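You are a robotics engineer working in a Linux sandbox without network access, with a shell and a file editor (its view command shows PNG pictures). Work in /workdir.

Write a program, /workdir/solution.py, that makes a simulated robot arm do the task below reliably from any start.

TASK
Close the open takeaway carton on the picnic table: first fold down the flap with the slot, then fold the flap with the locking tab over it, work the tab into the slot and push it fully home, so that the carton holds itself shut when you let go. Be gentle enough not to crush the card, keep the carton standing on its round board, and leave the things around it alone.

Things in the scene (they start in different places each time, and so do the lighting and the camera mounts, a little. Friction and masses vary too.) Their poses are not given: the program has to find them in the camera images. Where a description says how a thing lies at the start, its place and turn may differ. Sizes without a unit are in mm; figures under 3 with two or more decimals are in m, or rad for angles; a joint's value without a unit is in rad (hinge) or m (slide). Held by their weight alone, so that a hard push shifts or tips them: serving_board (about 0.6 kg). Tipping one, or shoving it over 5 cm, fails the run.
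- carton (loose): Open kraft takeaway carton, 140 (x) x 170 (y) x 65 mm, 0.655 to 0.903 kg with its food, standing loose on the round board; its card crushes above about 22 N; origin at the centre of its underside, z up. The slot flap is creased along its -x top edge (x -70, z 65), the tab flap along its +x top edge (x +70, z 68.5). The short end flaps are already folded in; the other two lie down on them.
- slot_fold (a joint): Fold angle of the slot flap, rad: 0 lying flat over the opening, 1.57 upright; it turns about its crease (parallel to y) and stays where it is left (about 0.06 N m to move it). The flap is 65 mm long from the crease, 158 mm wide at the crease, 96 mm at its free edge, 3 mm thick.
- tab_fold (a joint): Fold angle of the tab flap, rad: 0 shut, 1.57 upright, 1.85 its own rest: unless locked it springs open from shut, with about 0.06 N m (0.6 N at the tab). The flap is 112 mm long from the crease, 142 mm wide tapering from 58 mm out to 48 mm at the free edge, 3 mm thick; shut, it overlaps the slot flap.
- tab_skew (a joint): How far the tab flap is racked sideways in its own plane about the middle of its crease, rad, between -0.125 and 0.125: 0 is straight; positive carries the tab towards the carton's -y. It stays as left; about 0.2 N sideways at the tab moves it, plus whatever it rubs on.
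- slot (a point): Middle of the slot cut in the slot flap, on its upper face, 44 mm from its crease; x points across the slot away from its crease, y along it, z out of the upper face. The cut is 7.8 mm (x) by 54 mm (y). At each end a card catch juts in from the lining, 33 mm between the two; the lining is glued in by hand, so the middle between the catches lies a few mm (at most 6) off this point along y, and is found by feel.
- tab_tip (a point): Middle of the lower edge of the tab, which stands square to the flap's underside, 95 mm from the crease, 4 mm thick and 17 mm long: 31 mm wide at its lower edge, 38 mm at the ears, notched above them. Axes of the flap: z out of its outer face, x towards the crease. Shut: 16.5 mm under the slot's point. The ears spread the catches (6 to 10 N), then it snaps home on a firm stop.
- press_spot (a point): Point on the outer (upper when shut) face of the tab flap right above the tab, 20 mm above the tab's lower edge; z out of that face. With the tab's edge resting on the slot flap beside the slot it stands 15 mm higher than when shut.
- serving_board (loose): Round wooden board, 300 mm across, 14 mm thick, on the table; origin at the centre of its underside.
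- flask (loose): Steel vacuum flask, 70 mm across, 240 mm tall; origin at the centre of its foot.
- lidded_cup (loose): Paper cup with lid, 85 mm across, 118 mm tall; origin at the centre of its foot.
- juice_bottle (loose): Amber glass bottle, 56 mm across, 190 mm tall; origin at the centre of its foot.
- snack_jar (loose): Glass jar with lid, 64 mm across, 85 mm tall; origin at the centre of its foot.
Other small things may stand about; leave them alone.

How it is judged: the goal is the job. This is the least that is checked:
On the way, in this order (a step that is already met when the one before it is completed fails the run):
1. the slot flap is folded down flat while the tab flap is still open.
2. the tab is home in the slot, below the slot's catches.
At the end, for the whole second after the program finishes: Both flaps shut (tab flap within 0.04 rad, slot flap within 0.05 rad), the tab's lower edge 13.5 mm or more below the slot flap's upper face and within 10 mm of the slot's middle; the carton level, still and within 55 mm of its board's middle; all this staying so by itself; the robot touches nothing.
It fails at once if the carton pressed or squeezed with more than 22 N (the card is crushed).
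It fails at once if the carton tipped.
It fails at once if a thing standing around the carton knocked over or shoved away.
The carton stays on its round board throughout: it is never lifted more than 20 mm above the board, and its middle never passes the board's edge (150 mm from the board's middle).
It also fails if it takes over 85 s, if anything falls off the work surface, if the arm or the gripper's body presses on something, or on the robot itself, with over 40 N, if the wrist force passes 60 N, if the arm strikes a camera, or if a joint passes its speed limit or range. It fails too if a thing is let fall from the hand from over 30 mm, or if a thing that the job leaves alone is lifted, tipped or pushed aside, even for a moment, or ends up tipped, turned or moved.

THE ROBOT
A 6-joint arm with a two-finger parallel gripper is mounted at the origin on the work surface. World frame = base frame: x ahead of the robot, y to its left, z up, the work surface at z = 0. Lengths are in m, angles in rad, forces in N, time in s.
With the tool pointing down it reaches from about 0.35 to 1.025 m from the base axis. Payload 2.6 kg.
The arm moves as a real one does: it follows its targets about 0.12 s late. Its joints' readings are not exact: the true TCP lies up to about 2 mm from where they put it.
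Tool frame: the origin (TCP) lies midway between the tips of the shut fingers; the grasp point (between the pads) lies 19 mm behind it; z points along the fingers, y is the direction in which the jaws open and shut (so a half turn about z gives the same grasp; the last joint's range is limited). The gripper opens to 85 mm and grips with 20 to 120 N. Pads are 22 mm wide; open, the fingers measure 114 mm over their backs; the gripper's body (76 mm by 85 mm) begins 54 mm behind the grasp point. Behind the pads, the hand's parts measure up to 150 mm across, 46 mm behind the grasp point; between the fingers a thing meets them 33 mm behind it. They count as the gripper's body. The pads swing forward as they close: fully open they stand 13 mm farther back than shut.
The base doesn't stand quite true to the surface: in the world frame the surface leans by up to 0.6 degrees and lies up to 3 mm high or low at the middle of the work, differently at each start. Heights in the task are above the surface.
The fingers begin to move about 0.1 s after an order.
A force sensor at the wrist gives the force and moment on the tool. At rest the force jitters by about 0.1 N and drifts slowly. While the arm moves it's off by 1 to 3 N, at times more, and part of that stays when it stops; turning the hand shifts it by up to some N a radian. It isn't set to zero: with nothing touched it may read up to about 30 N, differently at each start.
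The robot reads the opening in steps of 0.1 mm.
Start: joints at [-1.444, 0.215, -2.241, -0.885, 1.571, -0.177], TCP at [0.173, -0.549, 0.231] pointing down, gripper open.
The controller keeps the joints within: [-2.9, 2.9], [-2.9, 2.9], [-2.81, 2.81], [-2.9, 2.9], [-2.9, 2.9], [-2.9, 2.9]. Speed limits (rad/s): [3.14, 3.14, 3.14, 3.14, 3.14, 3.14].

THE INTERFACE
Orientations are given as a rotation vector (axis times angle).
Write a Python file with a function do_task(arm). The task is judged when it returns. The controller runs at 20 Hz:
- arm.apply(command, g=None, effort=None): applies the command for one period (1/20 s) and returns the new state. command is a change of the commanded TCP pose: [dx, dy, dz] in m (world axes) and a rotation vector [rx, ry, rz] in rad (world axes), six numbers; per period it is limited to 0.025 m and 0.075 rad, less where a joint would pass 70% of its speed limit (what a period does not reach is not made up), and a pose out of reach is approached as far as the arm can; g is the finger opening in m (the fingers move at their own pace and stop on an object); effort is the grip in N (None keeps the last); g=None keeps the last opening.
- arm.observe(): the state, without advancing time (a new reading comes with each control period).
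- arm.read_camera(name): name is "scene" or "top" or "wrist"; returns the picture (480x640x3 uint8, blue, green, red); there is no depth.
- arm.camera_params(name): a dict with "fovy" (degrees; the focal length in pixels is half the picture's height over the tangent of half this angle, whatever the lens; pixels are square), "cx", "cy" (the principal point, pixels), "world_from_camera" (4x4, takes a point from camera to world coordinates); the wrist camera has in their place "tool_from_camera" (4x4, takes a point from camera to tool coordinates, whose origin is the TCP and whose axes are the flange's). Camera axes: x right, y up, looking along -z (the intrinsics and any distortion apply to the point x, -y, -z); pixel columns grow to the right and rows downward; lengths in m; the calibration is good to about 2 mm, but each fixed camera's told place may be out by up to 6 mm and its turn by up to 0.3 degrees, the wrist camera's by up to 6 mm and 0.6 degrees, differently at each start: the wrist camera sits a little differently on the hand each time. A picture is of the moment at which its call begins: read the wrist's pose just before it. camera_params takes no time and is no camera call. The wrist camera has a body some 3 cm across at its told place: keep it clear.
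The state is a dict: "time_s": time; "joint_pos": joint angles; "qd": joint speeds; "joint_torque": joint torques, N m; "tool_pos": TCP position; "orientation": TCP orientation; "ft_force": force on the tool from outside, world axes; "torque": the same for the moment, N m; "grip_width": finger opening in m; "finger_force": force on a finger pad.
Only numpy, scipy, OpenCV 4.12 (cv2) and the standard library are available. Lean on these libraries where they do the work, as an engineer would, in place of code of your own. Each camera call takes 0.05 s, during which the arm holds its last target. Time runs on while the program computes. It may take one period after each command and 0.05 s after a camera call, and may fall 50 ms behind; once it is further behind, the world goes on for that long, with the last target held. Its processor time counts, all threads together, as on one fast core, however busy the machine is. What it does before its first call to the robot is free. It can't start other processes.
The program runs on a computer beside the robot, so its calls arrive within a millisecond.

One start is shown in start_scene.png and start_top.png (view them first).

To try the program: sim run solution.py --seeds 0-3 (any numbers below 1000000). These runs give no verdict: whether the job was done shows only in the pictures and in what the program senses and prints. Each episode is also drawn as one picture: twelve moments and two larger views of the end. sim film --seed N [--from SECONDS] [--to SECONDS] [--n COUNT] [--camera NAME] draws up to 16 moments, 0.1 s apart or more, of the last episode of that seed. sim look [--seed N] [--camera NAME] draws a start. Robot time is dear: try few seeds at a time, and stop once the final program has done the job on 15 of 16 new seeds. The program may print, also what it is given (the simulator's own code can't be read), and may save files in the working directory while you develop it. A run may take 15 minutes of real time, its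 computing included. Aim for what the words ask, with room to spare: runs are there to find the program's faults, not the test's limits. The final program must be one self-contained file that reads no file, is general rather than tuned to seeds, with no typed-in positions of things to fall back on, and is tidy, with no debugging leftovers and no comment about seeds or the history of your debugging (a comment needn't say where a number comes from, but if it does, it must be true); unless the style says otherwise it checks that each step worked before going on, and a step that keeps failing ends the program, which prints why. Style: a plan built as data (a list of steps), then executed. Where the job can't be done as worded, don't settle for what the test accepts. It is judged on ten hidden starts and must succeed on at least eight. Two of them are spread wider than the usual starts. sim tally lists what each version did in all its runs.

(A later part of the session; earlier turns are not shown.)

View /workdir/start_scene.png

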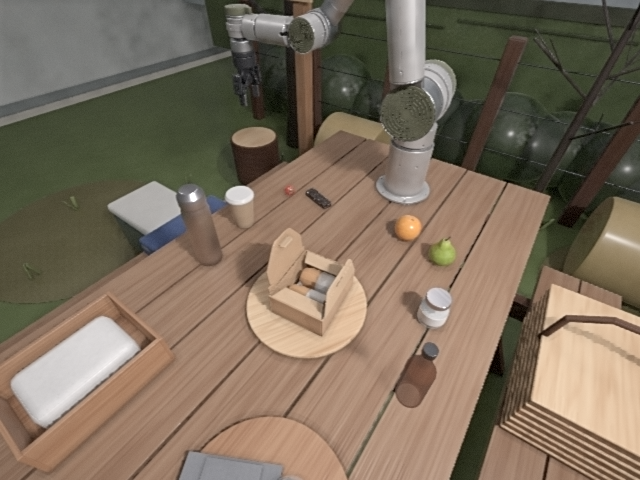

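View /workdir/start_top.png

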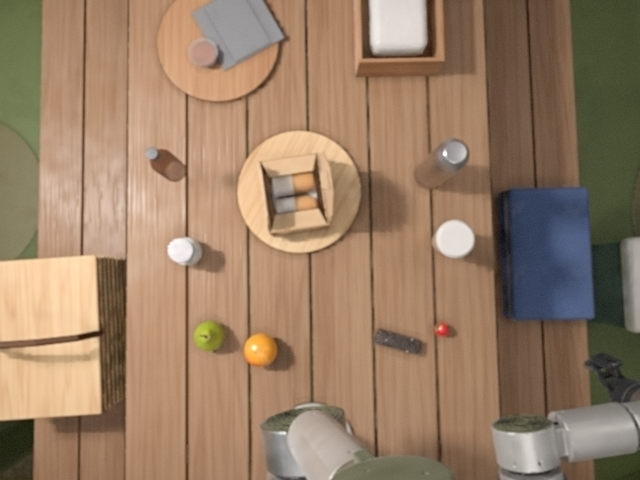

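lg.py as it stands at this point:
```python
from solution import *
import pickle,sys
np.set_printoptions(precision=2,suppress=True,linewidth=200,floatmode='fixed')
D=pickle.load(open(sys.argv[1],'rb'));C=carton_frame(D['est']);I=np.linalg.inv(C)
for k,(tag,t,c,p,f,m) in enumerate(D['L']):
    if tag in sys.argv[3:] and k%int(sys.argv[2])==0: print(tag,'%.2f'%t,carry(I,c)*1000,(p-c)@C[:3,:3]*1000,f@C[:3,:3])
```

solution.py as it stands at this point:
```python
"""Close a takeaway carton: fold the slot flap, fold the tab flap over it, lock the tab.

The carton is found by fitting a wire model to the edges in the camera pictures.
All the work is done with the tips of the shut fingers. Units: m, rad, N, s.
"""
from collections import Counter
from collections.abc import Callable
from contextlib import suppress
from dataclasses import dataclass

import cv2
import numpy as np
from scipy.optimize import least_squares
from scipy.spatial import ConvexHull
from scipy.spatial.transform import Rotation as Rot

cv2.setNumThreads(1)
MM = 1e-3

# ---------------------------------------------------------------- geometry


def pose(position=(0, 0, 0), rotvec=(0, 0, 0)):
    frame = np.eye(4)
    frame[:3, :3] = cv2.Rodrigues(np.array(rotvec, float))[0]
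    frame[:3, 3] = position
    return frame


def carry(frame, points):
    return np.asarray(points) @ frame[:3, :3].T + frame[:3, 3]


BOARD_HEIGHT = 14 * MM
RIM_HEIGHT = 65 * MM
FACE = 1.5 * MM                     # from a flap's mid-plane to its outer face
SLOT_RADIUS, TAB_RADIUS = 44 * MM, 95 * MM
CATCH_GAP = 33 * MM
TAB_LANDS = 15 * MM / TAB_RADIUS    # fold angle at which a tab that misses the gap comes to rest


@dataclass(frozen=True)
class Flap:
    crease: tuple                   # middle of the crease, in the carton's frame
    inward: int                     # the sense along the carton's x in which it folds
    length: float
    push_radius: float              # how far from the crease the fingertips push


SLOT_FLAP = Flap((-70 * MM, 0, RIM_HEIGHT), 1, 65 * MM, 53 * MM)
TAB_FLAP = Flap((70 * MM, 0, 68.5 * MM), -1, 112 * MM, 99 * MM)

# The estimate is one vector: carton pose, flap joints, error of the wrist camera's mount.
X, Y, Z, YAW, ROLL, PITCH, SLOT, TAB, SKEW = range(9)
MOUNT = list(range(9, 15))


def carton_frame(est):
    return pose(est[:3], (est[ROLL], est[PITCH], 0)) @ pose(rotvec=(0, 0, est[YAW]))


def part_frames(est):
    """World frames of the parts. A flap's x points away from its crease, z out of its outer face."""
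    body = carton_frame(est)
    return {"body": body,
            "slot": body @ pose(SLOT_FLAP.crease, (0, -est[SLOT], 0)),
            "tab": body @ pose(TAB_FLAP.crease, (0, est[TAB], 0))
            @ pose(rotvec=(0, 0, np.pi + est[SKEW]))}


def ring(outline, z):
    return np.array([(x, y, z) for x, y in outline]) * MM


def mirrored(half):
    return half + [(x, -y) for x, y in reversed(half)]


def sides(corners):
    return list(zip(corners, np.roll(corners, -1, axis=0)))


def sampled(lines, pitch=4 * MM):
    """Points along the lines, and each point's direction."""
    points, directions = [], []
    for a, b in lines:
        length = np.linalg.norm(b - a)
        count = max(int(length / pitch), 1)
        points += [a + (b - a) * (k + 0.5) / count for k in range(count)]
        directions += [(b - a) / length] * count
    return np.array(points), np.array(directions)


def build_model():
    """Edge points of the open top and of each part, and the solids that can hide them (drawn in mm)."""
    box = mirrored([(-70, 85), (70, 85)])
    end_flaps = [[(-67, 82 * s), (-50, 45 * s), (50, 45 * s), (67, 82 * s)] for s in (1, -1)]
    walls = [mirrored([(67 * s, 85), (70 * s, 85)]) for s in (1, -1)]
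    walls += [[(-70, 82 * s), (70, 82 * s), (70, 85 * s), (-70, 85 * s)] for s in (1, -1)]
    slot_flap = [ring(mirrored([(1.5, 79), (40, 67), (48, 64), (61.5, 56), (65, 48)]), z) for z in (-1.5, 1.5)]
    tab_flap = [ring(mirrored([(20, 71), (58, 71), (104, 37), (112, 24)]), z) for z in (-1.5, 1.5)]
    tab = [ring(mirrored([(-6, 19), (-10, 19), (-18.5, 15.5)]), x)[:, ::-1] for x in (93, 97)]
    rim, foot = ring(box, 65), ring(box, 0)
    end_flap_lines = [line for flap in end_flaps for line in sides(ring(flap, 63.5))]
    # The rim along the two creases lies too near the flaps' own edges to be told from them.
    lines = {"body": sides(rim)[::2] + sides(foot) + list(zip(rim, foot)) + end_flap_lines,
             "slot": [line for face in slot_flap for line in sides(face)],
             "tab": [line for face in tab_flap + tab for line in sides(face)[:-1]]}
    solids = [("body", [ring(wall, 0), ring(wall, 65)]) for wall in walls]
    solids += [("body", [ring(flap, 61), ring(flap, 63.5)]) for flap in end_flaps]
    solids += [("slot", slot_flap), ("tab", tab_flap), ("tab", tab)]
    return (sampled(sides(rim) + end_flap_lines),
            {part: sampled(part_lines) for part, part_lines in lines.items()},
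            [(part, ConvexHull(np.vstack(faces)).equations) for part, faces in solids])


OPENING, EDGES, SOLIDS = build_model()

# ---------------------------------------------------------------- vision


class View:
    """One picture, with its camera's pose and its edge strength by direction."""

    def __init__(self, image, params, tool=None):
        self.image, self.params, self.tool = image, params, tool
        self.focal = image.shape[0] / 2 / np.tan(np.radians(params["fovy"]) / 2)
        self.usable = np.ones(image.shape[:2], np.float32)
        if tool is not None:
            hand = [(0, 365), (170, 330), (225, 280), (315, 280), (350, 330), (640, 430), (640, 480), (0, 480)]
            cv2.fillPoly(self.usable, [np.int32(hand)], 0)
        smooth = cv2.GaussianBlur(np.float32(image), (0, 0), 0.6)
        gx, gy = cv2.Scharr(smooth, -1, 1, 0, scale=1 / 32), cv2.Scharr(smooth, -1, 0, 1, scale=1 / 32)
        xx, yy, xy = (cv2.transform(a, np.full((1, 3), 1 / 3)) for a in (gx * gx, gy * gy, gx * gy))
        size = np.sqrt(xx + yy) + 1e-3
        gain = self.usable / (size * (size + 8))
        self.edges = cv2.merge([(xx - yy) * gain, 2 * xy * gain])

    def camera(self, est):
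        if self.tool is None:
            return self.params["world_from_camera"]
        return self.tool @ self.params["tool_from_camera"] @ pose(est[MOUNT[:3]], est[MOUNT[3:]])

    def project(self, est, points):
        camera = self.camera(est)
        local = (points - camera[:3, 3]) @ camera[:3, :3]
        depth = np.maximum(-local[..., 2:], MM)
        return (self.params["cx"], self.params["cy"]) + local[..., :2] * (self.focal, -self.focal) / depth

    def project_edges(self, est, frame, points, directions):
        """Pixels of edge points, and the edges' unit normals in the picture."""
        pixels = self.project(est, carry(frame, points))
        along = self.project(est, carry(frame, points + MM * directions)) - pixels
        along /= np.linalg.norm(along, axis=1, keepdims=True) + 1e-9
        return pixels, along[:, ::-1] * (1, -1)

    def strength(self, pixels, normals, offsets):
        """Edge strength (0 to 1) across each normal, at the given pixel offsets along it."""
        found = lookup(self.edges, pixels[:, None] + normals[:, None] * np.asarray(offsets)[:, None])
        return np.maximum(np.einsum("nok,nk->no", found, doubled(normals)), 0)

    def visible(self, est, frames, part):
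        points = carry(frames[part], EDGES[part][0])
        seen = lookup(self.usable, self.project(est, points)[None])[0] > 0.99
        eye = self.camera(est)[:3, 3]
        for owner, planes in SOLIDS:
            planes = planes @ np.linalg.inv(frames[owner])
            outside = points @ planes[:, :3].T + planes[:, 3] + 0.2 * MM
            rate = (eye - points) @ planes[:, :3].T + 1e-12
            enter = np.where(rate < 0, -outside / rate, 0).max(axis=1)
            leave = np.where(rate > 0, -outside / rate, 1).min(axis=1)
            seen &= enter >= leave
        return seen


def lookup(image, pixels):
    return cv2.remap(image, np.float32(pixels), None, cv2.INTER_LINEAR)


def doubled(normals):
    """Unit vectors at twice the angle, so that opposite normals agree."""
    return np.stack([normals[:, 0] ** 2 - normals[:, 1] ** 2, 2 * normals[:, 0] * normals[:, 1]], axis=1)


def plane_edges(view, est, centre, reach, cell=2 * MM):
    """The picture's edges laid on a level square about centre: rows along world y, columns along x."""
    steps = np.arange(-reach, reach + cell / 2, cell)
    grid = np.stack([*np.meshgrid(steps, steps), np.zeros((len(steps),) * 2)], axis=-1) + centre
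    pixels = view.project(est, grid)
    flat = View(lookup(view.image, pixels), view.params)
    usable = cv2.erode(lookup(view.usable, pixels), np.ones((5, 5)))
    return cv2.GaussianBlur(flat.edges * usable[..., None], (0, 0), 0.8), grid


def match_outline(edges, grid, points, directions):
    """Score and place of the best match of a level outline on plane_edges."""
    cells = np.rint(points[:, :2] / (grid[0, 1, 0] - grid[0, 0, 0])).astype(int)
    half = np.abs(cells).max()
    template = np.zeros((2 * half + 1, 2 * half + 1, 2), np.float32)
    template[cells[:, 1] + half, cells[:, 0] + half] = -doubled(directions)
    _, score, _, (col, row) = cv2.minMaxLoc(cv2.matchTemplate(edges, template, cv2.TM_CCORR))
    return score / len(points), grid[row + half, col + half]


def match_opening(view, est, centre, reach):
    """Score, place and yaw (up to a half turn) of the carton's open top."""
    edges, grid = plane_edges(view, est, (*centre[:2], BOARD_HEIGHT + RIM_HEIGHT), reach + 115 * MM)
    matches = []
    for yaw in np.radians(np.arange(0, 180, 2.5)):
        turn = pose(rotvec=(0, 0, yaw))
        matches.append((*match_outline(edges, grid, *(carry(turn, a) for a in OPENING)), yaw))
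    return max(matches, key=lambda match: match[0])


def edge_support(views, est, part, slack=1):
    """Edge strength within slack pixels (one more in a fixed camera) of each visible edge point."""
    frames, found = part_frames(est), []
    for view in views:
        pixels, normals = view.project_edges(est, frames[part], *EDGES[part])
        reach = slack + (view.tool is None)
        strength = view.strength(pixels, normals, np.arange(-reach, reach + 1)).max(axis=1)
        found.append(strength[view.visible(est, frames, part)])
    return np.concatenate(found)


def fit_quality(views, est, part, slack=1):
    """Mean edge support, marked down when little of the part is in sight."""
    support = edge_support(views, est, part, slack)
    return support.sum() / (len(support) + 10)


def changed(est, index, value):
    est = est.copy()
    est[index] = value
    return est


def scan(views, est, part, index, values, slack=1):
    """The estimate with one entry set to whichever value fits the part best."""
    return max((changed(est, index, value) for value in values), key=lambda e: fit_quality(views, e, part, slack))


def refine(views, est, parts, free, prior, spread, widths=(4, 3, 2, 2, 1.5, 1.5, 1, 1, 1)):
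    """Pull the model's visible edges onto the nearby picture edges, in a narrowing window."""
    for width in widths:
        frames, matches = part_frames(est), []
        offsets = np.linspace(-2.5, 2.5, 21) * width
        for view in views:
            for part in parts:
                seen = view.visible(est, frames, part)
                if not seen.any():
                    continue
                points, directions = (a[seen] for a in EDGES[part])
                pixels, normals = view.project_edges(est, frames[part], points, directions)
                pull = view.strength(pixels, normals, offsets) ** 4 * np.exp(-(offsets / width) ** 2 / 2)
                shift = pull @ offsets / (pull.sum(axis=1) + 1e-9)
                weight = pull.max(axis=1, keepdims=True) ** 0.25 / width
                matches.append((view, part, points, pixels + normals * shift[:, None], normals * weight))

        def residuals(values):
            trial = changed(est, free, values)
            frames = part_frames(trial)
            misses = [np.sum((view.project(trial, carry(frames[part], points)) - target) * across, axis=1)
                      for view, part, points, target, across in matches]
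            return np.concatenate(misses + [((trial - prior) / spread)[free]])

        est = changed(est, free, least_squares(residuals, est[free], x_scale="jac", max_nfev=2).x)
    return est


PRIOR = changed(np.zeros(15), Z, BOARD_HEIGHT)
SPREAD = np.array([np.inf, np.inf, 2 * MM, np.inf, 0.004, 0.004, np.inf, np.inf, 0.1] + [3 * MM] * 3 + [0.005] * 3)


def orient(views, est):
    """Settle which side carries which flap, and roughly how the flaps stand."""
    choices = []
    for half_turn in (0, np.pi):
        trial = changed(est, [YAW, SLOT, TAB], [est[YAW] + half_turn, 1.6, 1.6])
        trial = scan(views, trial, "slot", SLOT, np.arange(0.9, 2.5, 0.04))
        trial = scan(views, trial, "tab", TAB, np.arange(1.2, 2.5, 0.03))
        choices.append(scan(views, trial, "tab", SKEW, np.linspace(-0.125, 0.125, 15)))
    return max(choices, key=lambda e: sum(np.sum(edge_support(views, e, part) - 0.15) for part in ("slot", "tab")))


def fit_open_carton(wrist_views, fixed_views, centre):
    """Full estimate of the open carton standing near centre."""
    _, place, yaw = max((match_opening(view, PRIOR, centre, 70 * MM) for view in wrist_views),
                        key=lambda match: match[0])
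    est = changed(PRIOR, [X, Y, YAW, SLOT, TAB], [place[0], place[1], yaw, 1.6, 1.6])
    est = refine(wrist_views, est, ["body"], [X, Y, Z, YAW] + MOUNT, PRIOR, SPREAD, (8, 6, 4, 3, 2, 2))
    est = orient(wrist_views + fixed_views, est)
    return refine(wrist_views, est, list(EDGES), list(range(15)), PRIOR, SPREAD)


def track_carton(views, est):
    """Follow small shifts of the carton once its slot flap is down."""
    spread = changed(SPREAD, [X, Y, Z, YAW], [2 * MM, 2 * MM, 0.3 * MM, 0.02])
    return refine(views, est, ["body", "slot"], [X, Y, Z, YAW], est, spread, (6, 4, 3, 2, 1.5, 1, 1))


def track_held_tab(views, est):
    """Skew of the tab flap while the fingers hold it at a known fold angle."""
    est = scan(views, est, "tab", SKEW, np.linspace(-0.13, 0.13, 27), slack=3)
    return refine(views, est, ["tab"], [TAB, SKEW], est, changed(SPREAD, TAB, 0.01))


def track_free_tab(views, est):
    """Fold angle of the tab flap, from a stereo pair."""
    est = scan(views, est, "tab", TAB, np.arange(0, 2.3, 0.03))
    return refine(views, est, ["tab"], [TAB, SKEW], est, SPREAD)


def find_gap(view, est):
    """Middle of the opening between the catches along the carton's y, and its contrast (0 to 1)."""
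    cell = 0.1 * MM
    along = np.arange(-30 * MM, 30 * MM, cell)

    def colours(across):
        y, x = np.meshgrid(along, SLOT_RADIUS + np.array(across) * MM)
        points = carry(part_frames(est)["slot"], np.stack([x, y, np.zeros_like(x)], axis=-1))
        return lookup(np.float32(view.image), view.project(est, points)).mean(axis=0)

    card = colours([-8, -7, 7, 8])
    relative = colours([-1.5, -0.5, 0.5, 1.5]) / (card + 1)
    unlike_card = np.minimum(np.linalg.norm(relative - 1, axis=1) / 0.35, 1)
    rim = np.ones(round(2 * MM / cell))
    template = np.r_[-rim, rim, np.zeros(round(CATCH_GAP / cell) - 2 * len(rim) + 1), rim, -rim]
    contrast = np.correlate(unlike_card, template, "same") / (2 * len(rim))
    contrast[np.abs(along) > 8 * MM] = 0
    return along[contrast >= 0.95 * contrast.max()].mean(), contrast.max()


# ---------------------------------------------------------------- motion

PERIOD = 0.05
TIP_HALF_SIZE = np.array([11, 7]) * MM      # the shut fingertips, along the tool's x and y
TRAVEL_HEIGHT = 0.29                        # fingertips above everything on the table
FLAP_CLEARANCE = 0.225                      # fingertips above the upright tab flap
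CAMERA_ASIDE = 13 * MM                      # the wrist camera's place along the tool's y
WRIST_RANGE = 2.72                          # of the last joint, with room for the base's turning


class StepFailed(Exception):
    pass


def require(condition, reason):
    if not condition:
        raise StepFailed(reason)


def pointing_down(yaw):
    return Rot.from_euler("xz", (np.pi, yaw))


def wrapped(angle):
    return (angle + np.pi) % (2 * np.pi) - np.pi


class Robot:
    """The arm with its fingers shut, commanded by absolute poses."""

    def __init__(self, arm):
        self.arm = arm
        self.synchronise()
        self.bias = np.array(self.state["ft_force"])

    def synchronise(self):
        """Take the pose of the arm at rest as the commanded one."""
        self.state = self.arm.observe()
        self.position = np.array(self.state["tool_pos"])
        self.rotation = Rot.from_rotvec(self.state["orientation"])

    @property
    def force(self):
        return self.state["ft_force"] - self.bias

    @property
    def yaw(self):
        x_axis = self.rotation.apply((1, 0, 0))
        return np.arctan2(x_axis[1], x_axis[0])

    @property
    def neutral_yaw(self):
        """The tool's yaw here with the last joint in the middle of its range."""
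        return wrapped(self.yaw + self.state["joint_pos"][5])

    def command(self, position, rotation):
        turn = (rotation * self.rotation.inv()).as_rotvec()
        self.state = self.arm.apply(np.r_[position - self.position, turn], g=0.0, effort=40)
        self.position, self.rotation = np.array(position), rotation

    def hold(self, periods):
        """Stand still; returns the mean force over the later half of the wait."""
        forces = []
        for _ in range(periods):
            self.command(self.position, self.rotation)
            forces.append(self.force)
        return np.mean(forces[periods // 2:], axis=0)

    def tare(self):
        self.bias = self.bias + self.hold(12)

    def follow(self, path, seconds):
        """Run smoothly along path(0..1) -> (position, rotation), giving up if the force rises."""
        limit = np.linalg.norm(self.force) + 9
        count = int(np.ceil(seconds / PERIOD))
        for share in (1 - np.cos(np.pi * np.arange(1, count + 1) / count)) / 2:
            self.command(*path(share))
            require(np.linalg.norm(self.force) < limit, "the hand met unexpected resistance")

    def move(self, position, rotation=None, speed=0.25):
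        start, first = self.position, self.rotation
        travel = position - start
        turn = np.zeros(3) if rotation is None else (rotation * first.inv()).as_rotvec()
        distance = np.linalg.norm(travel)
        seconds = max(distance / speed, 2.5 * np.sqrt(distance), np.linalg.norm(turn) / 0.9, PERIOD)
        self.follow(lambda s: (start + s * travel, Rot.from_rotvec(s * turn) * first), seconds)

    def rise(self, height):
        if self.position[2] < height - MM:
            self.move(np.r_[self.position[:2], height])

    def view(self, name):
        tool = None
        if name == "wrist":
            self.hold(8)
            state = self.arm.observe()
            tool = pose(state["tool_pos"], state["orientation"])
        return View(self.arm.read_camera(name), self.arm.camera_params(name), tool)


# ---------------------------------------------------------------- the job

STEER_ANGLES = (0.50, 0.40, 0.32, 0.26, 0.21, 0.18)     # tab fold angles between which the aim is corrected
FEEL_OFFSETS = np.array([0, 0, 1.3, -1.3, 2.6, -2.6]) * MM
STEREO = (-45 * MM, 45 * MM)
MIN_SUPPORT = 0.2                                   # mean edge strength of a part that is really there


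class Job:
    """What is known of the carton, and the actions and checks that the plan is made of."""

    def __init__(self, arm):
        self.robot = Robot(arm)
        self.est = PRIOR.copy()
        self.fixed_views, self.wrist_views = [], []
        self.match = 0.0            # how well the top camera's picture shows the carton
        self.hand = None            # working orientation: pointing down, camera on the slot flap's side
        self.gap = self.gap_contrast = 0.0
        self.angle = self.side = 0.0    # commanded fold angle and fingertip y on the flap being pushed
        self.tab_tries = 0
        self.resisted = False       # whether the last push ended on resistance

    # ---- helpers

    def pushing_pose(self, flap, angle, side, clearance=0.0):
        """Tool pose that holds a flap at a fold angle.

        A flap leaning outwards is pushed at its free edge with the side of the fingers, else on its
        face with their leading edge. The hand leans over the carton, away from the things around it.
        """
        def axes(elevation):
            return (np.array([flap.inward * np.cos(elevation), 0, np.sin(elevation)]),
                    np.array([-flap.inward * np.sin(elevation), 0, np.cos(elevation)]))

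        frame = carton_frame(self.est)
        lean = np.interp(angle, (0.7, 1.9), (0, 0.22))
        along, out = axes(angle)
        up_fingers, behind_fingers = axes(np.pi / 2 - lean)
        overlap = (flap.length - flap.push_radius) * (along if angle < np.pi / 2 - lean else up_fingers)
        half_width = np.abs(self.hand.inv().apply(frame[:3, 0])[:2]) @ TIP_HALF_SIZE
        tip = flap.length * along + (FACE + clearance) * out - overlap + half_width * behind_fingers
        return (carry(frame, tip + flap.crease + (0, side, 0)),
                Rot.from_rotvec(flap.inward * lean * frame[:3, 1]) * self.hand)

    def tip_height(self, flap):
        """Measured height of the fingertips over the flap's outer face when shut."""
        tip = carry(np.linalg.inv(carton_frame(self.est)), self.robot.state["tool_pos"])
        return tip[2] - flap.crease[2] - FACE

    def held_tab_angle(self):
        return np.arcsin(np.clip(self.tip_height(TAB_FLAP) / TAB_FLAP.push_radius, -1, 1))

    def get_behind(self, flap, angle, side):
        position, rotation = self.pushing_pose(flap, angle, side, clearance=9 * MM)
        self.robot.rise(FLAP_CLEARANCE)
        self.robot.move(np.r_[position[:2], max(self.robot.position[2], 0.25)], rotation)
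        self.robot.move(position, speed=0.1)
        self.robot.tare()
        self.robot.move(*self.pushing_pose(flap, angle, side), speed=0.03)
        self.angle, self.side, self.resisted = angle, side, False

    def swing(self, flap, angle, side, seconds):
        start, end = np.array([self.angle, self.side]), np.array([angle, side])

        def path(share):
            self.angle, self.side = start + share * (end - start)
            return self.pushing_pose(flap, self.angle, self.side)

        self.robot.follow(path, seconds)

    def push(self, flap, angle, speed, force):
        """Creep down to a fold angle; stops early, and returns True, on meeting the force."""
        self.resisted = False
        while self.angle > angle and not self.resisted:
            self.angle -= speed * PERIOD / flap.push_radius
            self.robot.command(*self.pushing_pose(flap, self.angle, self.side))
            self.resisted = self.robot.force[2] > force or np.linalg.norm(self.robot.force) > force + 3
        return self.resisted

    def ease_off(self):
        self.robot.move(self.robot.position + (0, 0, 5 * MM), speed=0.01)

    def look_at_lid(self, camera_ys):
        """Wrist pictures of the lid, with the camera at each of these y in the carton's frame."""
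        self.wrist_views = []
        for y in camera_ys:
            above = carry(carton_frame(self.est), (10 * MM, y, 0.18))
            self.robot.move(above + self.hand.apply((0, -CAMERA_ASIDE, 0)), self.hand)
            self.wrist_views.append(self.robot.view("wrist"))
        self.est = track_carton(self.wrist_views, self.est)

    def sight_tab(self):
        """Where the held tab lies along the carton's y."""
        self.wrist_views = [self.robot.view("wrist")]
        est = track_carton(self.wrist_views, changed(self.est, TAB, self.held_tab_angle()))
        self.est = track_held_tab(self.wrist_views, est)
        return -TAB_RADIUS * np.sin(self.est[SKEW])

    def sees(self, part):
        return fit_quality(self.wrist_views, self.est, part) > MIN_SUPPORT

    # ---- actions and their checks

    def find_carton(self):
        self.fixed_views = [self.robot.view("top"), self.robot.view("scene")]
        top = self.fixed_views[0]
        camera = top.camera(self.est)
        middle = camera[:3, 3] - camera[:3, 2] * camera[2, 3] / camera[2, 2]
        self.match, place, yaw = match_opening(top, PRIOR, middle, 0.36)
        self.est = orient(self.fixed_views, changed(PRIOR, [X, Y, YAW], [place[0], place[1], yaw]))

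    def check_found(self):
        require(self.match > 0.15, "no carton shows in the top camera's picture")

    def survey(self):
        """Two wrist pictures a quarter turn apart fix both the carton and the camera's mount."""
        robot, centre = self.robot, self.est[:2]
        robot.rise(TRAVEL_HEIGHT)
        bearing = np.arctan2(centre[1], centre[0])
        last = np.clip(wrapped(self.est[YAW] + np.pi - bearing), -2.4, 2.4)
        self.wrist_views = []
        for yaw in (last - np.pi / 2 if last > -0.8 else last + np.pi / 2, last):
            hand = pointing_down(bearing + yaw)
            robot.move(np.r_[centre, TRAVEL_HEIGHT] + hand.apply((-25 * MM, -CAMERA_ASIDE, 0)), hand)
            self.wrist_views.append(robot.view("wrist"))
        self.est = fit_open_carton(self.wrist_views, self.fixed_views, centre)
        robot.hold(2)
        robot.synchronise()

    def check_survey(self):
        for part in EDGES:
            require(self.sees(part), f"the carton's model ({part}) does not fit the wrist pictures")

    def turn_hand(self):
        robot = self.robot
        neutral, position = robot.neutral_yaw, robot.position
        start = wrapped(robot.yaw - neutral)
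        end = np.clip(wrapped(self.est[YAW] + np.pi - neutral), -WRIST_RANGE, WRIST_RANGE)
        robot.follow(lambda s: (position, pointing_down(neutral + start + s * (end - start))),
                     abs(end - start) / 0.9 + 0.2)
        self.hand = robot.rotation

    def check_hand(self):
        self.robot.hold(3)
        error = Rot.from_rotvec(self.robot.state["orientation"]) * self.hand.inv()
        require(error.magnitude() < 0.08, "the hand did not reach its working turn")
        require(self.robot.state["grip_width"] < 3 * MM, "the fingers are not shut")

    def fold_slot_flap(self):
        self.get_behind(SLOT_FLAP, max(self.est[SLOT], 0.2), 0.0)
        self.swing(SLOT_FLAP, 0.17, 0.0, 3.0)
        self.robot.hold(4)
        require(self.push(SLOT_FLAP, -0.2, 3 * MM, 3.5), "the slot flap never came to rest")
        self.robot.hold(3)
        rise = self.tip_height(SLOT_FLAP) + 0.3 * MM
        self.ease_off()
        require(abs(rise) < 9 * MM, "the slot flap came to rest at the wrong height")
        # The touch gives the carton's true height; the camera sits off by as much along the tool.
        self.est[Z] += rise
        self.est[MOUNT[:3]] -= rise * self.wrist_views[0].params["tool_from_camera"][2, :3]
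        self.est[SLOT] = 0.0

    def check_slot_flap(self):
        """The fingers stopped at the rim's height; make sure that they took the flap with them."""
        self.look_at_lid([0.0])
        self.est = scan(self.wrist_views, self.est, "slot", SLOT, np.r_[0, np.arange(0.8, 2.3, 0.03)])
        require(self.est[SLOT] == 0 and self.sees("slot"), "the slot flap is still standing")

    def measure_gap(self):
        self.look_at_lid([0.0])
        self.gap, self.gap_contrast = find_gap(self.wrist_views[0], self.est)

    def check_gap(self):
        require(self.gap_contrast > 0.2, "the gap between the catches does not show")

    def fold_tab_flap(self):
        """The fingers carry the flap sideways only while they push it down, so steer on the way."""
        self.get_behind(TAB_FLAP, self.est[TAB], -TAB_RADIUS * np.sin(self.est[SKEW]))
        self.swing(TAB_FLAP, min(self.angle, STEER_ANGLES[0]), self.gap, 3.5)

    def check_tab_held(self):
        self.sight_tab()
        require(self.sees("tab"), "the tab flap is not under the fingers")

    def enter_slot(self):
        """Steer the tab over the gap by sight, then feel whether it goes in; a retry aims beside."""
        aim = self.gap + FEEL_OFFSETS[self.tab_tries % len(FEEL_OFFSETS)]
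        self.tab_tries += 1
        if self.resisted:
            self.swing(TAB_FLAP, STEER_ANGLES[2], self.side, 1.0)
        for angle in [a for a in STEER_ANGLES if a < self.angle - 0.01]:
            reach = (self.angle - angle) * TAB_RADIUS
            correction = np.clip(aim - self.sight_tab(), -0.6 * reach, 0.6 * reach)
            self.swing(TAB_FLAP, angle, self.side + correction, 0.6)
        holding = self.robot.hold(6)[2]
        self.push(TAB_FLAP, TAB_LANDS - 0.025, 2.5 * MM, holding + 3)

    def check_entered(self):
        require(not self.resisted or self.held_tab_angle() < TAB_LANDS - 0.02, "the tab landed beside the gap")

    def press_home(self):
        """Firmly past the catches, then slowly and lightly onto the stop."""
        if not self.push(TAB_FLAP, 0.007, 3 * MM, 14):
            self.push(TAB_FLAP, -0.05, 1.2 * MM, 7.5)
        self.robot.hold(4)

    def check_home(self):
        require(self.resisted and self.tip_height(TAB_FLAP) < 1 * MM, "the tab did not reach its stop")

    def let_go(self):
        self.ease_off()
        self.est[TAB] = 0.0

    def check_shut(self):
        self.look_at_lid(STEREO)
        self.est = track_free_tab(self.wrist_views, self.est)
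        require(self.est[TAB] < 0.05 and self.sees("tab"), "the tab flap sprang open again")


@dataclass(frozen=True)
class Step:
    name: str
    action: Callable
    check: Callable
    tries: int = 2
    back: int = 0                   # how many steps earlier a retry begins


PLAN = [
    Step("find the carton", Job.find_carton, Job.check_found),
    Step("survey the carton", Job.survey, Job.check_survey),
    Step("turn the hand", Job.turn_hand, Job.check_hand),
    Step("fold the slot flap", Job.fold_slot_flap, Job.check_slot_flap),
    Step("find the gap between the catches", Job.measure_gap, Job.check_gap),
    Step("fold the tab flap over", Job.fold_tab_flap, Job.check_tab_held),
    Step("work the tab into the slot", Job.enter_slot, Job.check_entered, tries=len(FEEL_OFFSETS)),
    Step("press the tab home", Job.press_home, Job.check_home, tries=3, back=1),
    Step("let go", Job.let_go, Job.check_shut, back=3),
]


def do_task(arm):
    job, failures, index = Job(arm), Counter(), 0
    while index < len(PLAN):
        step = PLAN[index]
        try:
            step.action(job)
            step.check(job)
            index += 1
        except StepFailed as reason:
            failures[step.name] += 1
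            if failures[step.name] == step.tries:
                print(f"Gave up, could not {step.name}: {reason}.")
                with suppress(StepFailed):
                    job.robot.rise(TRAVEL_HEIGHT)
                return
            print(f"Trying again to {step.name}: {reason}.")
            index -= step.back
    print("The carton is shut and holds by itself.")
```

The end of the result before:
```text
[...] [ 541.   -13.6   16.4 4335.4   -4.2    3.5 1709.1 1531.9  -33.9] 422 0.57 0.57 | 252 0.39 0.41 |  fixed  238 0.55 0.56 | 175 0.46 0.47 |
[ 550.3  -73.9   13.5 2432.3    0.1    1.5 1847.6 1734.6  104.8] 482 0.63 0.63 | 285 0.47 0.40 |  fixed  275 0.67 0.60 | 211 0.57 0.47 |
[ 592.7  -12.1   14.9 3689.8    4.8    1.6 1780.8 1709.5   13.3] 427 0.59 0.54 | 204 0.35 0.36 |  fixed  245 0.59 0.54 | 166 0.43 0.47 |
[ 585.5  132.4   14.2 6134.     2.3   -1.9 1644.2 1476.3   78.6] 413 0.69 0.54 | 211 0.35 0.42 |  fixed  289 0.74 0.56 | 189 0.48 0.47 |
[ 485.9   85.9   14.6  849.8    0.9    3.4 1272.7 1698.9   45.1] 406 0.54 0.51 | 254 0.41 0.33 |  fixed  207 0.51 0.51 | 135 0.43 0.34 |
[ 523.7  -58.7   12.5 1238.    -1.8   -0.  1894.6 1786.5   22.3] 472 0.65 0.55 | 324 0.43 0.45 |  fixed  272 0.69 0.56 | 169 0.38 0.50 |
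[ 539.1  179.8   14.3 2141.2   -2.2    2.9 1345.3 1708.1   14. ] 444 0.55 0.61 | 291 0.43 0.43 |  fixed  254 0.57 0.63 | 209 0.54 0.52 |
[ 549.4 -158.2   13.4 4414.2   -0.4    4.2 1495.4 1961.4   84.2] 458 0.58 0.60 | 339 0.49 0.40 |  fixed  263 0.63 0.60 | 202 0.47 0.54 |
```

```bash
cd /workdir; sed -i 's/self.est\[TAB\] < 0.05 and/self.est[TAB] < 0.06 and/' solution.py; rm d/r_*; cat solution.py dbg.py > x.py; sim run x.py --seeds 15-19 | grep -v picture; (cat x.py; printf '_fg=find_gap\ndef find_gap(v,e):\n    g,c=_fg(v,e);return g+0.003,c\n') > y.py; sim run y.py --seeds 6
```

```text
seed 15: ran (48.07 s, 2.62 s of it while the program computed)
  peaks (forces smoothed over 0.04 s; joint_speed as a share of its limit): {'wrist_N': 11.02, 'joint_speed': 0.45}
  printed:
    0.0 find_carton 0.43 [ 505.9   60.    14.  5628.7]
    8.2 survey 0510_0055 [ 509.7   54.9   14.3 5641.6    0.7    2.5 1590.1 1947.1   87.3] [0.62, 0.54, 0.6]
    19.6 fold_slot_flap h -1.3 True Fmax 9.5 [-0.3  0.3 -0.1]
    21.5 measure_gap [ 509.2   55.6   13.8 5643.     0.7    2.5    0.  1947.1   87.3] [0.6, 0.62, nan] gap 5.3 0.57
    28.1 fold_tab_flap h 47.9 False Fmax 1.9 [-0.3  0.   0.7]
    36.4 enter_slot h 13.6 False Fmax 3.8 [-2.2  0.6  3. ] 0.50/0.52:-5.5(0.38) 0.50/0.52:-5.5(0.39) 0.40/0.42:-0.7(0.40) 0.32/0.34:-0.5(0.41) 0.26/0.28:-0.4(0.43) 0.21/0.23:-0.1(0.46)
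    43.4 press_home h -1.7 True Fmax 11.1 [-5.9  0.5  9.4]
    46.5 check_shut [ 509.    55.7   14.3 5642.1    0.7    2.5    0.    35.1  -47.2] [0.51, 0.61, 0.61] gap 5.3 0.57
    The carton is shut and holds by itself.
    q6max 2.70
seed 16: ran (46.88 s, 2.42 s of it while the program computed)
  peaks (forces smoothed over 0.04 s; joint_speed as a share of its limit): {'wrist_N': 11.22, 'joint_speed': 0.44}
  printed:
    0.0 find_carton 0.28 [464.3 113.1  14.  741.8]
    8.3 survey 0467_0117 [ 467.   116.6   15.8  768.4    1.1    2.8 1291.2 1879.    -0.8] [0.54, 0.58, 0.69]
    18.9 fold_slot_flap h -1.2 True Fmax 9.4 [-0.3 -0.1  0.2]
    20.8 measure_gap [ 468.4  116.7   17.7  770.9    1.1    2.8    0.  1879.    -0.8] [0.51, 0.68, nan] gap 5.0 0.62
    27.4 fold_tab_flap h 47.8 False Fmax 2.3 [-0.5 -0.3  0.9]
    35.7 enter_slot h 13.5 False Fmax 1.6 [-1.1 -0.3  1. ] 0.50/0.53:-2.9(0.55) 0.50/0.53:-2.9(0.55) 0.40/0.42:-0.5(0.56) 0.32/0.34:-0.1(0.64) 0.26/0.28:-0.0(0.65) 0.21/0.23:-0.0(0.67)
    42.3 press_home h -1.4 True Fmax 11.4 [-5.6 -0.5  9.9]
    45.3 check_shut [468.3 116.7  18.1 769.6   1.1   2.8   0.   14.3 -48.5] [0.43, 0.64, 0.72] gap 5.0 0.62
    The carton is shut and holds by itself.
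    q6max 2.51
seed 17: ran (46.63 s, 2.63 s of it while the program computed)
  peaks (forces smoothed over 0.04 s; joint_speed as a share of its limit): {'wrist_N': 9.71, 'joint_speed': 0.46}
  printed:
    0.0 find_carton 0.38 [ 515.6  -15.5   14.  1570.8]
    8.0 survey 0523_-024 [ 522.6  -24.5   15.6 1570.4    1.8   -1.  1765.  1469.     8. ] [0.55, 0.5, 0.56]
    19.0 fold_slot_flap h -1.9 True Fmax 8.5 [0.1 0.3 0.3]
    20.9 measure_gap [ 523.1  -24.6   16.3 1572.6    1.8   -1.     0.  1469.     8. ] [0.5, 0.68, 0.55] gap 4.7 0.67
    27.2 fold_tab_flap h 47.9 False Fmax 2.6 [ 0.1 -0.4  0.7]
    35.5 enter_slot h 13.8 False Fmax 1.8 [ 0.1 -0.6  1.6] 0.50/0.52:-1.9(0.56) 0.50/0.52:-1.9(0.56) 0.40/0.42:-0.2(0.56) 0.32/0.34:-0.3(0.59) 0.26/0.28:-0.0(0.63) 0.21/0.22:-0.2(0.60)
    42.0 press_home h -1.1 True Fmax 9.9 [-4.7 -0.   8.7]
    45.1 check_shut [ 523.1  -24.6   16.6 1571.9    1.8   -1.     0.    16.3  -42.9] [0.44, 0.63, 0.69] gap 4.7 0.67
    The carton is shut and holds by itself.
    q6max 1.42
seed 18: ran (47.19 s, 2.54 s of it while the program computed)
  peaks (forces smoothed over 0.04 s; joint_speed as a share of its limit): {'wrist_N': 9.35, 'joint_speed': 0.46}
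  printed:
    0.0 find_carton 0.42 [ 622.9  -12.9   14.  1701.7]
    8.2 survey 0623_-014 [ 623.3  -14.2   16.1 1707.1   -0.9    2.  1494.4 1522.8    2.6] [0.53, 0.56, 0.55]
    18.4 fold_slot_flap h -3.5 True Fmax 8.0 [-0.2 -0.1 -0.5]
    20.4 measure_gap [ 623.5  -14.9   19.  1708.7   -0.9    2.     0.  1522.8    2.6] [0.49, 0.69, 0.49] gap 5.4 0.58
    26.7 fold_tab_flap h 48.0 False Fmax 2.1 [-0.1 -0.5  0.7]
    35.0 enter_slot h 13.7 False Fmax 1.4 [-0.3 -0.7  0.9] 0.50/0.53:-1.4(0.57) 0.50/0.53:-1.4(0.57) 0.40/0.43:-0.6(0.56) 0.32/0.35:-0.2(0.60) 0.26/0.29:+0.1(0.65) 0.21/0.24:+0.0(0.66)
    42.5 press_home h -2.3 True Fmax 9.3 [-4.1  0.6  8.2]
    45.6 check_shut [ 623.6  -14.9   19.6 1706.5   -0.9    2.     0.    18.8  -67.6] [0.43, 0.68, 0.71] gap 5.4 0.58
    The carton is shut and holds by itself.
    q6max 1.33
seed 19: ran (47.24 s, 2.64 s of it while the program computed)
  peaks (forces smoothed over 0.04 s; joint_speed as a share of its limit): {'wrist_N': 9.76, 'joint_speed': 0.46}
  printed:
    0.0 find_carton 0.45 [ 552.9  168.8   14.  3839.7]
    8.8 survey 0549_0164 [ 548.8  163.6   14.8 3836.8    0.8   -0.6 1452.1 1941.2  104.6] [0.6, 0.56, 0.58]
    19.2 fold_slot_flap h -3.3 True Fmax 9.2 [-0.2 -0.1 -0.6]
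    21.1 measure_gap [ 548.   162.4   16.5 3835.8    0.8   -0.6    0.  1941.2  104.6] [0.55, 0.67, nan] gap 4.3 0.64
    27.7 fold_tab_flap h 47.7 False Fmax 2.1 [-0.1  0.2  0.7]
    36.0 enter_slot h 13.4 False Fmax 1.3 [ 0.4 -0.   1.3] 0.50/0.53:-2.2(0.55) 0.49/0.53:-2.2(0.55) 0.40/0.43:+0.2(0.57) 0.32/0.34:+0.2(0.57) 0.26/0.25:-0.5(0.53) 0.21/0.23:+0.1(0.45)
    42.6 press_home h -1.4 True Fmax 10.4 [-5.  -0.   9.1]
    45.7 check_shut [ 547.9  162.4   16.9 3834.9    0.8   -0.6    0.    18.5  -51.6] [0.49, 0.59, 0.52] gap 4.3 0.64
    The carton is shut and holds by itself.
    q6max 1.04
5 run
seed 6: ran (46.61 s, 2.61 s of it while the program computed)
  peaks (forces smoothed over 0.04 s; joint_speed as a share of its limit): {'wrist_N': 11.06, 'joint_speed': 0.47}
  printed:
    0.0 find_carton 0.39 [ 540.9  -15.2   14.  4319.7]
    8.1 survey 0542_-013 [ 541.7  -12.8   16.  4333.9    0.4    4.2 1706.5 1536.3  -28.9] [0.63, 0.62, 0.55]
    18.8 fold_slot_flap h -2.3 True Fmax 8.0 [ 0.1  0.1 -0. ]
    20.7 measure_gap [ 541.8  -13.8   17.2 4337.     0.4    4.2    0.  1536.3  -28.9] [0.57, 0.66, 0.58] gap 8.6 0.60
    27.0 fold_tab_flap h 47.3 False Fmax 3.0 [-0.4 -0.4  0.2]
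    35.3 enter_slot h 13.3 False Fmax 3.6 [-2.   0.   2.8] 0.49/0.52:-0.3(0.55) 0.49/0.52:-0.2(0.55) 0.40/0.42:+0.3(0.58) 0.32/0.34:+0.2(0.58) 0.26/0.26:+0.2(0.54) 0.21/0.23:-0.4(0.54)
    42.0 press_home h -1.5 True Fmax 10.9 [-5.7  0.7  9.3]
    45.1 check_shut [ 541.9  -13.5   17.8 4337.1    0.4    4.2    0.    42.7  -58.8] [0.48, 0.56, 0.55] gap 8.6 0.60
    The carton is shut and holds by itself.
    q6max 1.51
seed 6 drawn, picture: /workdir/pics/film_30_6.png
1 run
```

```bash
cd /workdir; python3 lg.py d/r_0510_0055.pkl 2 enter_slot | tail -14;python3 lg.py d/r_0510_0055.pkl 4 press_home | head -20; echo; python3 lg.py d/r_0542_-013.pkl 2 enter_slot | tail -14; python3 lg.py d/r_0542_-013.pkl 4 press_home | head -20
(cat x.py; cat <<'E'
_fg=find_gap
def find_gap(v,e):
    g,c=_fg(v,e);return g-0.0038,c
def probe(j):
    j.robot.move(*j.pushing_pose(TAB_FLAP,0.10,j.gap),speed=0.05);j.angle,j.side=0.10,j.gap;j.robot.tare();j.push(TAB_FLAP,-0.05,1.5*MM,5)
PLAN.append(Step('probe',probe,lambda j:None))
E
) > y.py; sim run y.py --seeds 6;  sim run y.py --seeds 15; for f in $(ls -t d/r_* | head -2); do python3 lg.py $f 4 probe | tail -22;echo; done
```

```text
enter_slot 35.08 [-16.26  12.77  86.30] [0.05 0.05 0.66] [-0.11  0.15  0.87]
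enter_slot 35.17 [-16.30  12.77  86.06] [0.00 0.06 0.63] [-0.27  0.18  0.77]
enter_slot 35.27 [-16.35  12.77  85.81] [-0.04  0.12  0.62] [-0.08 -0.12  0.70]
enter_slot 35.38 [-16.39  12.77  85.57] [-0.04  0.14  0.64] [-0.04 -0.06  0.76]
enter_slot 35.48 [-16.43  12.77  85.32] [0.02 0.11 0.66] [-0.08  0.28  0.82]
enter_slot 35.58 [-16.47  12.76  85.07] [-0.03  0.09  0.63] [-0.32  0.27  0.91]
enter_slot 35.67 [-16.52  12.76  84.83] [-0.01  0.09  0.65] [-0.30  0.13  0.86]
enter_slot 35.77 [-16.56  12.76  84.58] [0.02 0.10 0.66] [-0.63  0.18  1.18]
enter_slot 35.88 [-16.60  12.76  84.33] [0.02 0.11 0.70] [-0.75  0.27  1.61]
enter_slot 35.98 [-16.64  12.76  84.09] [-0.03  0.02  0.61] [-1.11 -0.32  1.96]
enter_slot 36.08 [-16.68  12.76  83.84] [-0.00 -0.00  0.64] [-1.31 -0.24  2.27]
enter_slot 36.17 [-16.71  12.76  83.59] [0.02 0.02 0.66] [-1.59 -0.48  2.47]
enter_slot 36.27 [-16.75  12.76  83.35] [ 0.02 -0.02  0.64] [-1.76 -0.61  2.81]
enter_slot 36.38 [-16.79  12.76  83.10] [ 0.03 -0.04  0.62] [-1.87 -0.74  2.98]
press_home 36.48 [-16.83  12.76  82.83] [ 0.02 -0.05  0.62] [-2.10 -0.85  2.83]
press_home 36.67 [-16.92  12.76  82.23] [0.05 0.08 0.74] [-1.80 -1.36  3.32]
press_home 36.88 [-17.00  12.76  81.64] [-0.02  0.04  0.68] [-1.97 -1.36  3.46]
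press_home 37.08 [-17.08  12.76  81.04] [0.03 0.02 0.71] [-2.26 -1.21  3.69]
press_home 37.27 [-17.15  12.76  80.45] [ 0.00 -0.00  0.67] [-2.57 -1.49  3.71]
press_home 37.48 [-17.22  12.76  79.85] [0.03 0.04 0.69] [-2.64 -1.59  3.95]
press_home 37.67 [-17.29  12.76  79.25] [ 0.08 -0.03  0.69] [-2.39 -1.65  4.14]
press_home 37.88 [-17.35  12.76  78.66] [ 0.12 -0.05  0.69] [-2.39 -1.84  4.09]
press_home 38.08 [-17.41  12.76  78.06] [ 0.15 -0.02  0.75] [-2.73 -1.81  4.77]
press_home 38.27 [-17.47  12.76  77.46] [0.11 0.06 0.80] [-2.44 -2.25  5.30]
press_home 38.48 [-17.52  12.76  76.87] [0.11 0.17 0.87] [-2.79 -2.00  5.40]
press_home 38.67 [-17.57  12.76  76.27] [0.09 0.22 0.90] [-3.07 -2.28  6.17]
press_home 38.88 [-17.62  12.76  75.67] [0.11 0.28 0.93] [-3.35 -2.00  6.39]
press_home 39.08 [-17.66  12.76  75.07] [0.08 0.06 0.55] [-0.25 -0.62  1.69]
press_home 39.27 [-17.70  12.76  74.47] [0.19 0.20 0.82] [-1.42 -0.81  3.09]
press_home 39.48 [-17.73  12.76  73.87] [0.14 0.18 0.89] [-1.04 -0.43  3.63]
press_home 39.67 [-17.76  12.76  73.27] [0.09 0.17 0.83] [-0.99 -0.39  3.36]
press_home 39.88 [-17.79  12.76  72.67] [0.04 0.14 0.74] [-1.05 -0.27  4.08]
press_home 40.08 [-17.81  12.76  72.07] [0.03 0.12 0.77] [-0.73 -0.27  3.47]
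press_home 40.27 [-17.83  12.76  71.48] [-0.03  0.13  0.73] [-1.13 -0.31  4.18]

enter_slot 33.98 [-15.97   8.73  86.58] [ 0.23 -0.50 -0.01] [-0.79 -0.12  0.96]
enter_slot 34.08 [-16.02   8.73  86.33] [ 0.13 -0.60 -0.07] [-0.39  0.16  0.81]
enter_slot 34.18 [-16.06   8.73  86.09] [ 0.15 -0.58 -0.05] [-0.22  0.25  0.75]
enter_slot 34.28 [-16.11   8.73  85.84] [ 0.11 -0.57 -0.03] [-0.39  0.40  0.54]
enter_slot 34.38 [-16.15   8.73  85.59] [ 0.12 -0.54 -0.01] [-0.45  0.26  0.81]
enter_slot 34.48 [-16.19   8.73  85.35] [ 0.13 -0.55  0.00] [-0.44  0.00  1.01]
enter_slot 34.58 [-16.23   8.73  85.10] [ 0.12 -0.40  0.06] [-0.11 -0.54  1.19]
enter_slot 34.68 [-16.27   8.73  84.85] [ 0.10 -0.26  0.15] [ 0.03 -0.90  1.44]
enter_slot 34.78 [-16.31   8.73  84.61] [ 0.14 -0.10  0.28] [ 0.32 -1.19  1.68]
enter_slot 34.88 [-16.35   8.73  84.36] [ 0.14 -0.00  0.33] [ 0.32 -1.43  2.16]
enter_slot 34.98 [-16.39   8.73  84.11] [ 0.13 -0.01  0.31] [ 0.46 -1.42  2.21]
enter_slot 35.08 [-16.43   8.73  83.87] [ 0.10 -0.00  0.32] [ 0.64 -1.54  2.48]
enter_slot 35.18 [-16.47   8.73  83.62] [ 0.12 -0.01  0.29] [ 0.52 -1.62  2.55]
enter_slot 35.28 [-16.51   8.73  83.37] [0.14 0.05 0.32] [ 0.67 -1.94  2.91]
press_home 35.48 [-16.59   8.73  82.80] [ 0.07 -0.00  0.37] [ 0.53 -1.77  2.80]
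press_home 35.68 [-16.67   8.73  82.21] [0.08 0.04 0.39] [ 0.65 -2.08  3.05]
press_home 35.88 [-16.75   8.73  81.61] [0.06 0.03 0.38] [ 0.57 -2.23  3.31]
press_home 36.08 [-16.83   8.73  81.02] [0.06 0.02 0.40] [ 0.54 -2.72  3.97]
press_home 36.28 [-16.90   8.73  80.42] [0.06 0.00 0.36] [ 0.55 -2.52  3.74]
press_home 36.48 [-16.97   8.73  79.83] [ 0.03 -0.05  0.30] [ 0.72 -2.58  3.78]
press_home 36.68 [-17.04   8.73  79.23] [-0.02  0.03  0.38] [ 0.54 -2.88  4.44]
press_home 36.88 [-17.10   8.73  78.63] [-0.06 -0.07  0.34] [ 0.73 -2.97  4.07]
press_home 37.08 [-17.16   8.73  78.04] [-0.12 -0.06  0.35] [ 1.01 -3.17  4.84]
press_home 37.28 [-17.21   8.73  77.44] [-0.11 -0.02  0.41] [ 1.11 -3.36  5.08]
press_home 37.48 [-17.26   8.73  76.84] [-0.13  0.07  0.49] [ 1.18 -3.49  5.53]
press_home 37.68 [-17.31   8.73  76.24] [-0.10  0.19  0.61] [ 1.01 -3.22  5.56]
press_home 37.88 [-17.35   8.73  75.64] [-0.18 -0.03  0.26] [-0.16 -0.85  1.87]
press_home 38.08 [-17.39   8.73  75.04] [-0.16  0.12  0.46] [-0.03 -1.39  3.26]
press_home 38.28 [-17.43   8.73  74.45] [-0.17  0.20  0.56] [-0.19 -1.27  3.63]
press_home 38.48 [-17.46   8.73  73.85] [-0.20  0.22  0.54] [-0.25 -1.52  4.42]
press_home 38.68 [-17.49   8.73  73.25] [-0.19  0.24  0.54] [-0.39 -1.52  4.66]
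press_home 38.88 [-17.52   8.73  72.65] [-0.17  0.22  0.51] [-0.74 -1.02  3.45]
press_home 39.08 [-17.54   8.73  72.05] [-0.27  0.09  0.41] [-0.62 -1.07  3.48]
press_home 39.28 [-17.56   8.73  71.45] [-0.28  0.18  0.49] [-0.37 -1.15  3.36]
seed 6: ran (81.12 s, 3.37 s of it while the program computed)
  peaks (forces smoothed over 0.04 s; joint_speed as a share of its limit): {'wrist_N': 10.45, 'joint_speed': 0.47}
  printed:
    0.0 find_carton 0.39 [ 540.9  -15.2   14.  4319.7]
    8.1 survey 0542_-013 [ 541.7  -12.8   16.  4333.9    0.4    4.2 1706.5 1536.3  -28.9] [0.63, 0.62, 0.55]
    18.8 fold_slot_flap h -2.3 True Fmax 8.0 [ 0.1  0.1 -0. ]
    20.7 measure_gap [ 541.8  -13.8   17.2 4337.     0.4    4.2    0.  1536.3  -28.9] [0.57, 0.66, 0.58] gap 1.8 0.60
    27.0 fold_tab_flap h 47.3 False Fmax 3.0 [0.3 0.1 0.7]
    34.8 enter_slot h 14.8 True Fmax 4.3 [-2.   0.   3.8] 0.49/0.52:+0.4(0.53) 0.49/0.52:+0.4(0.53) 0.40/0.42:+0.4(0.56) 0.32/0.34:+0.2(0.57) 0.26/0.26:+0.0(0.55) 0.21/0.23:-0.4(0.48)
    Trying again to work the tab into the slot: the tab landed beside the gap.
    40.9 enter_slot h 14.7 True Fmax 5.1 [-0.9 -0.1  3.6] 0.32/0.34:-0.3(0.57) 0.26/0.26:-0.3(0.55) 0.21/0.23:-0.2(0.46)
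    Trying again to work the tab into the slot: the tab landed beside the gap.
    47.1 enter_slot h 14.4 True Fmax 4.4 [-1.  -0.9  3.5] 0.32/0.34:-0.2(0.57) 0.26/0.26:+0.7(0.56) 0.21/0.23:+1.3(0.50)
    Trying again to work the tab into the slot: the tab landed beside the gap.
    53.1 enter_slot h 14.7 True Fmax 4.2 [-0.9 -0.   3.6] 0.32/0.34:+1.2(0.57) 0.26/0.26:-1.9(0.55) 0.20/0.22:-2.3(0.47)
    Trying again to work the tab into the slot: the tab landed beside the gap.
    59.7 enter_slot h 13.6 False Fmax 4.5 [ 0.9 -0.4  1.3] 0.32/0.34:-0.6(0.56) 0.26/0.26:+2.0(0.56) 0.21/0.23:+2.5(0.50)
    66.1 press_home h -1.4 True Fmax 10.3 [-5.3  0.7  8.8]
    69.2 check_shut [ 541.9  -13.5   17.8 4337.1    0.4    4.2    0.    39.7  -58.7] [0.49, 0.57, 0.56] gap 1.8 0.60
    The carton is shut and holds by itself.
    q6max 1.51
seed 6 drawn, picture: /workdir/pics/film_31_6.png
1 run
seed 15: ran (65.51 s, 2.76 s of it while the program computed)
  peaks (forces smoothed over 0.04 s; joint_speed as a share of its limit): {'wrist_N': 10.78, 'joint_speed': 0.45}
  printed:
    0.0 find_carton 0.43 [ 505.9   60.    14.  5628.7]
    8.2 survey 0510_0055 [ 509.7   54.9   14.3 5641.6    0.7    2.5 1590.1 1947.1   87.3] [0.62, 0.54, 0.6]
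    19.6 fold_slot_flap h -1.3 True Fmax 9.5 [-0.3  0.3 -0.1]
    21.5 measure_gap [ 509.2   55.6   13.8 5643.     0.7    2.5    0.  1947.1   87.3] [0.6, 0.62, nan] gap 1.5 0.57
    28.1 fold_tab_flap h 47.9 False Fmax 1.9 [-0.3  0.   0.7]
    36.4 enter_slot h 14.0 True Fmax 4.1 [-1.1  0.5  3.9] 0.50/0.52:-4.8(0.41) 0.50/0.52:-4.8(0.41) 0.40/0.42:-0.7(0.40) 0.32/0.34:-0.2(0.41) 0.26/0.28:-0.5(0.44) 0.21/0.23:-0.2(0.45)
    Trying again to work the tab into the slot: the tab landed beside the gap.
    42.9 enter_slot h 13.6 False Fmax 4.5 [0.8 0.7 0.8] 0.32/0.34:-1.1(0.42) 0.27/0.28:-1.3(0.40) 0.21/0.22:+0.3(0.46)
    49.8 press_home h -1.6 True Fmax 10.7 [-5.   0.2  9.5]
    53.0 check_shut [ 509.1   55.7   14.3 5642.4    0.7    2.5    0.    29.2  -43.9] [0.5, 0.63, 0.6] gap 1.5 0.57
    The carton is shut and holds by itself.
    q6max 2.71
seed 15 drawn, picture: /workdir/pics/film_32_15.png
1 run
probe 59.86 [-17.85   1.55  74.12] [ 0.27 -0.07  0.60] [-0.03  0.02  0.05]
probe 60.06 [-17.86   1.55  73.82] [ 0.28 -0.05  0.58] [-0.10 -0.08  0.02]
probe 60.26 [-17.88   1.55  73.52] [ 0.29 -0.06  0.60] [-0.19  0.10  0.06]
probe 60.46 [-17.89   1.55  73.22] [ 0.18 -0.17  0.52] [-0.12 -0.21  0.18]
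probe 60.66 [-17.91   1.55  72.92] [ 0.03 -0.24  0.45] [ 0.02  0.02 -0.11]
probe 60.86 [-17.92   1.55  72.62] [-0.08 -0.09  0.48] [ 0.09 -0.04  0.10]
probe 61.06 [-17.93   1.55  72.32] [-0.14  0.00  0.47] [-0.00 -0.05  0.26]
probe 61.26 [-17.94   1.55  72.02] [-0.14  0.04  0.50] [ 0.02 -0.09  0.04]
probe 61.46 [-17.95   1.55  71.72] [-0.07  0.02  0.52] [0.07 0.07 0.11]
probe 61.66 [-17.96   1.55  71.42] [-0.09  0.01  0.50] [0.04 0.04 0.06]
probe 61.86 [-17.97   1.55  71.12] [-0.06  0.03  0.51] [0.00 0.22 0.08]
probe 62.06 [-17.98   1.55  70.82] [-0.04  0.03  0.54] [-0.03  0.04  0.14]
probe 62.26 [-17.99   1.55  70.52] [-0.06  0.02  0.50] [-0.02  0.04  0.20]
probe 62.46 [-17.99   1.55  70.22] [-0.06  0.08  0.53] [-0.05  0.08  0.16]
probe 62.66 [-18.00   1.55  69.92] [-0.03  0.04  0.54] [0.05 0.06 0.10]
probe 62.86 [-18.00   1.55  69.62] [-0.01  0.03  0.53] [ 0.07 -0.02  0.15]
probe 63.06 [-18.00   1.55  69.32] [0.01 0.09 0.60] [-0.16 -0.00  0.70]
probe 63.26 [-18.00   1.55  69.02] [-0.00  0.09  0.58] [-0.39 -0.07  0.88]
probe 63.46 [-18.01   1.55  68.72] [-0.00  0.09  0.57] [-0.22  0.07  0.88]
probe 63.66 [-18.01   1.55  68.42] [-0.04  0.10  0.54] [-0.41  0.01  0.81]
probe 63.86 [-18.01   1.55  68.12] [-0.02  0.09  0.55] [-0.36  0.13  1.04]
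probe 64.06 [-18.00   1.55  67.82] [-0.03  0.16  0.61] [-0.83 -0.17  2.03]

probe 75.52 [-17.78   1.80  74.95] [-0.20 -0.02  0.20] [ 0.07 -0.15 -0.10]
probe 75.72 [-17.80   1.80  74.65] [-0.18 -0.02  0.17] [-0.04 -0.20 -0.04]
probe 75.92 [-17.82   1.80  74.35] [-0.17 -0.01  0.19] [-0.28 -0.02 -0.11]
probe 76.12 [-17.83   1.80  74.05] [-0.11 -0.27  0.09] [-0.05  0.06 -0.05]
probe 76.32 [-17.85   1.80  73.75] [-0.08 -0.31  0.05] [-0.07 -0.08 -0.10]
probe 76.52 [-17.87   1.80  73.45] [-0.07 -0.28  0.04] [ 0.01 -0.05 -0.11]
probe 76.72 [-17.88   1.80  73.15] [-0.05 -0.29  0.04] [-0.06 -0.13 -0.09]
probe 76.92 [-17.89   1.80  72.85] [ 0.00 -0.27  0.05] [-0.06 -0.00 -0.10]
probe 77.12 [-17.91   1.80  72.55] [-0.03 -0.30  0.05] [-0.07 -0.02 -0.02]
probe 77.32 [-17.92   1.80  72.25] [-0.04 -0.27  0.06] [-0.02 -0.02 -0.07]
probe 77.52 [-17.93   1.80  71.95] [-0.01 -0.24  0.08] [-0.02 -0.13 -0.08]
probe 77.72 [-17.94   1.80  71.65] [-0.01 -0.24  0.06] [-0.12 -0.00 -0.12]
probe 77.92 [-17.95   1.80  71.35] [-0.04 -0.22  0.09] [-0.18  0.06  0.01]
probe 78.12 [-17.96   1.80  71.05] [ 0.00 -0.24  0.06] [-0.02  0.03  0.02]
probe 78.32 [-17.96   1.80  70.75] [ 0.03 -0.25  0.03] [-0.05  0.12  0.01]
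probe 78.52 [-17.97   1.80  70.45] [-0.02 -0.23  0.06] [-0.11  0.04  0.04]
probe 78.72 [-17.98   1.80  70.15] [ 0.04 -0.15  0.14] [ 0.06 -0.09  0.77]
probe 78.92 [-17.98   1.80  69.85] [-0.01 -0.19  0.13] [0.73 0.07 0.89]
probe 79.12 [-17.98   1.80  69.55] [-0.04 -0.22  0.09] [0.77 0.22 0.79]
probe 79.32 [-17.99   1.80  69.25] [-0.04 -0.17  0.12] [0.71 0.01 0.86]
probe 79.52 [-17.99   1.80  68.95] [-0.03 -0.17  0.13] [ 0.84 -0.14  1.34]
probe 79.72 [-17.99   1.80  68.65] [-0.04 -0.04  0.34] [ 1.29 -1.71  3.95]
```

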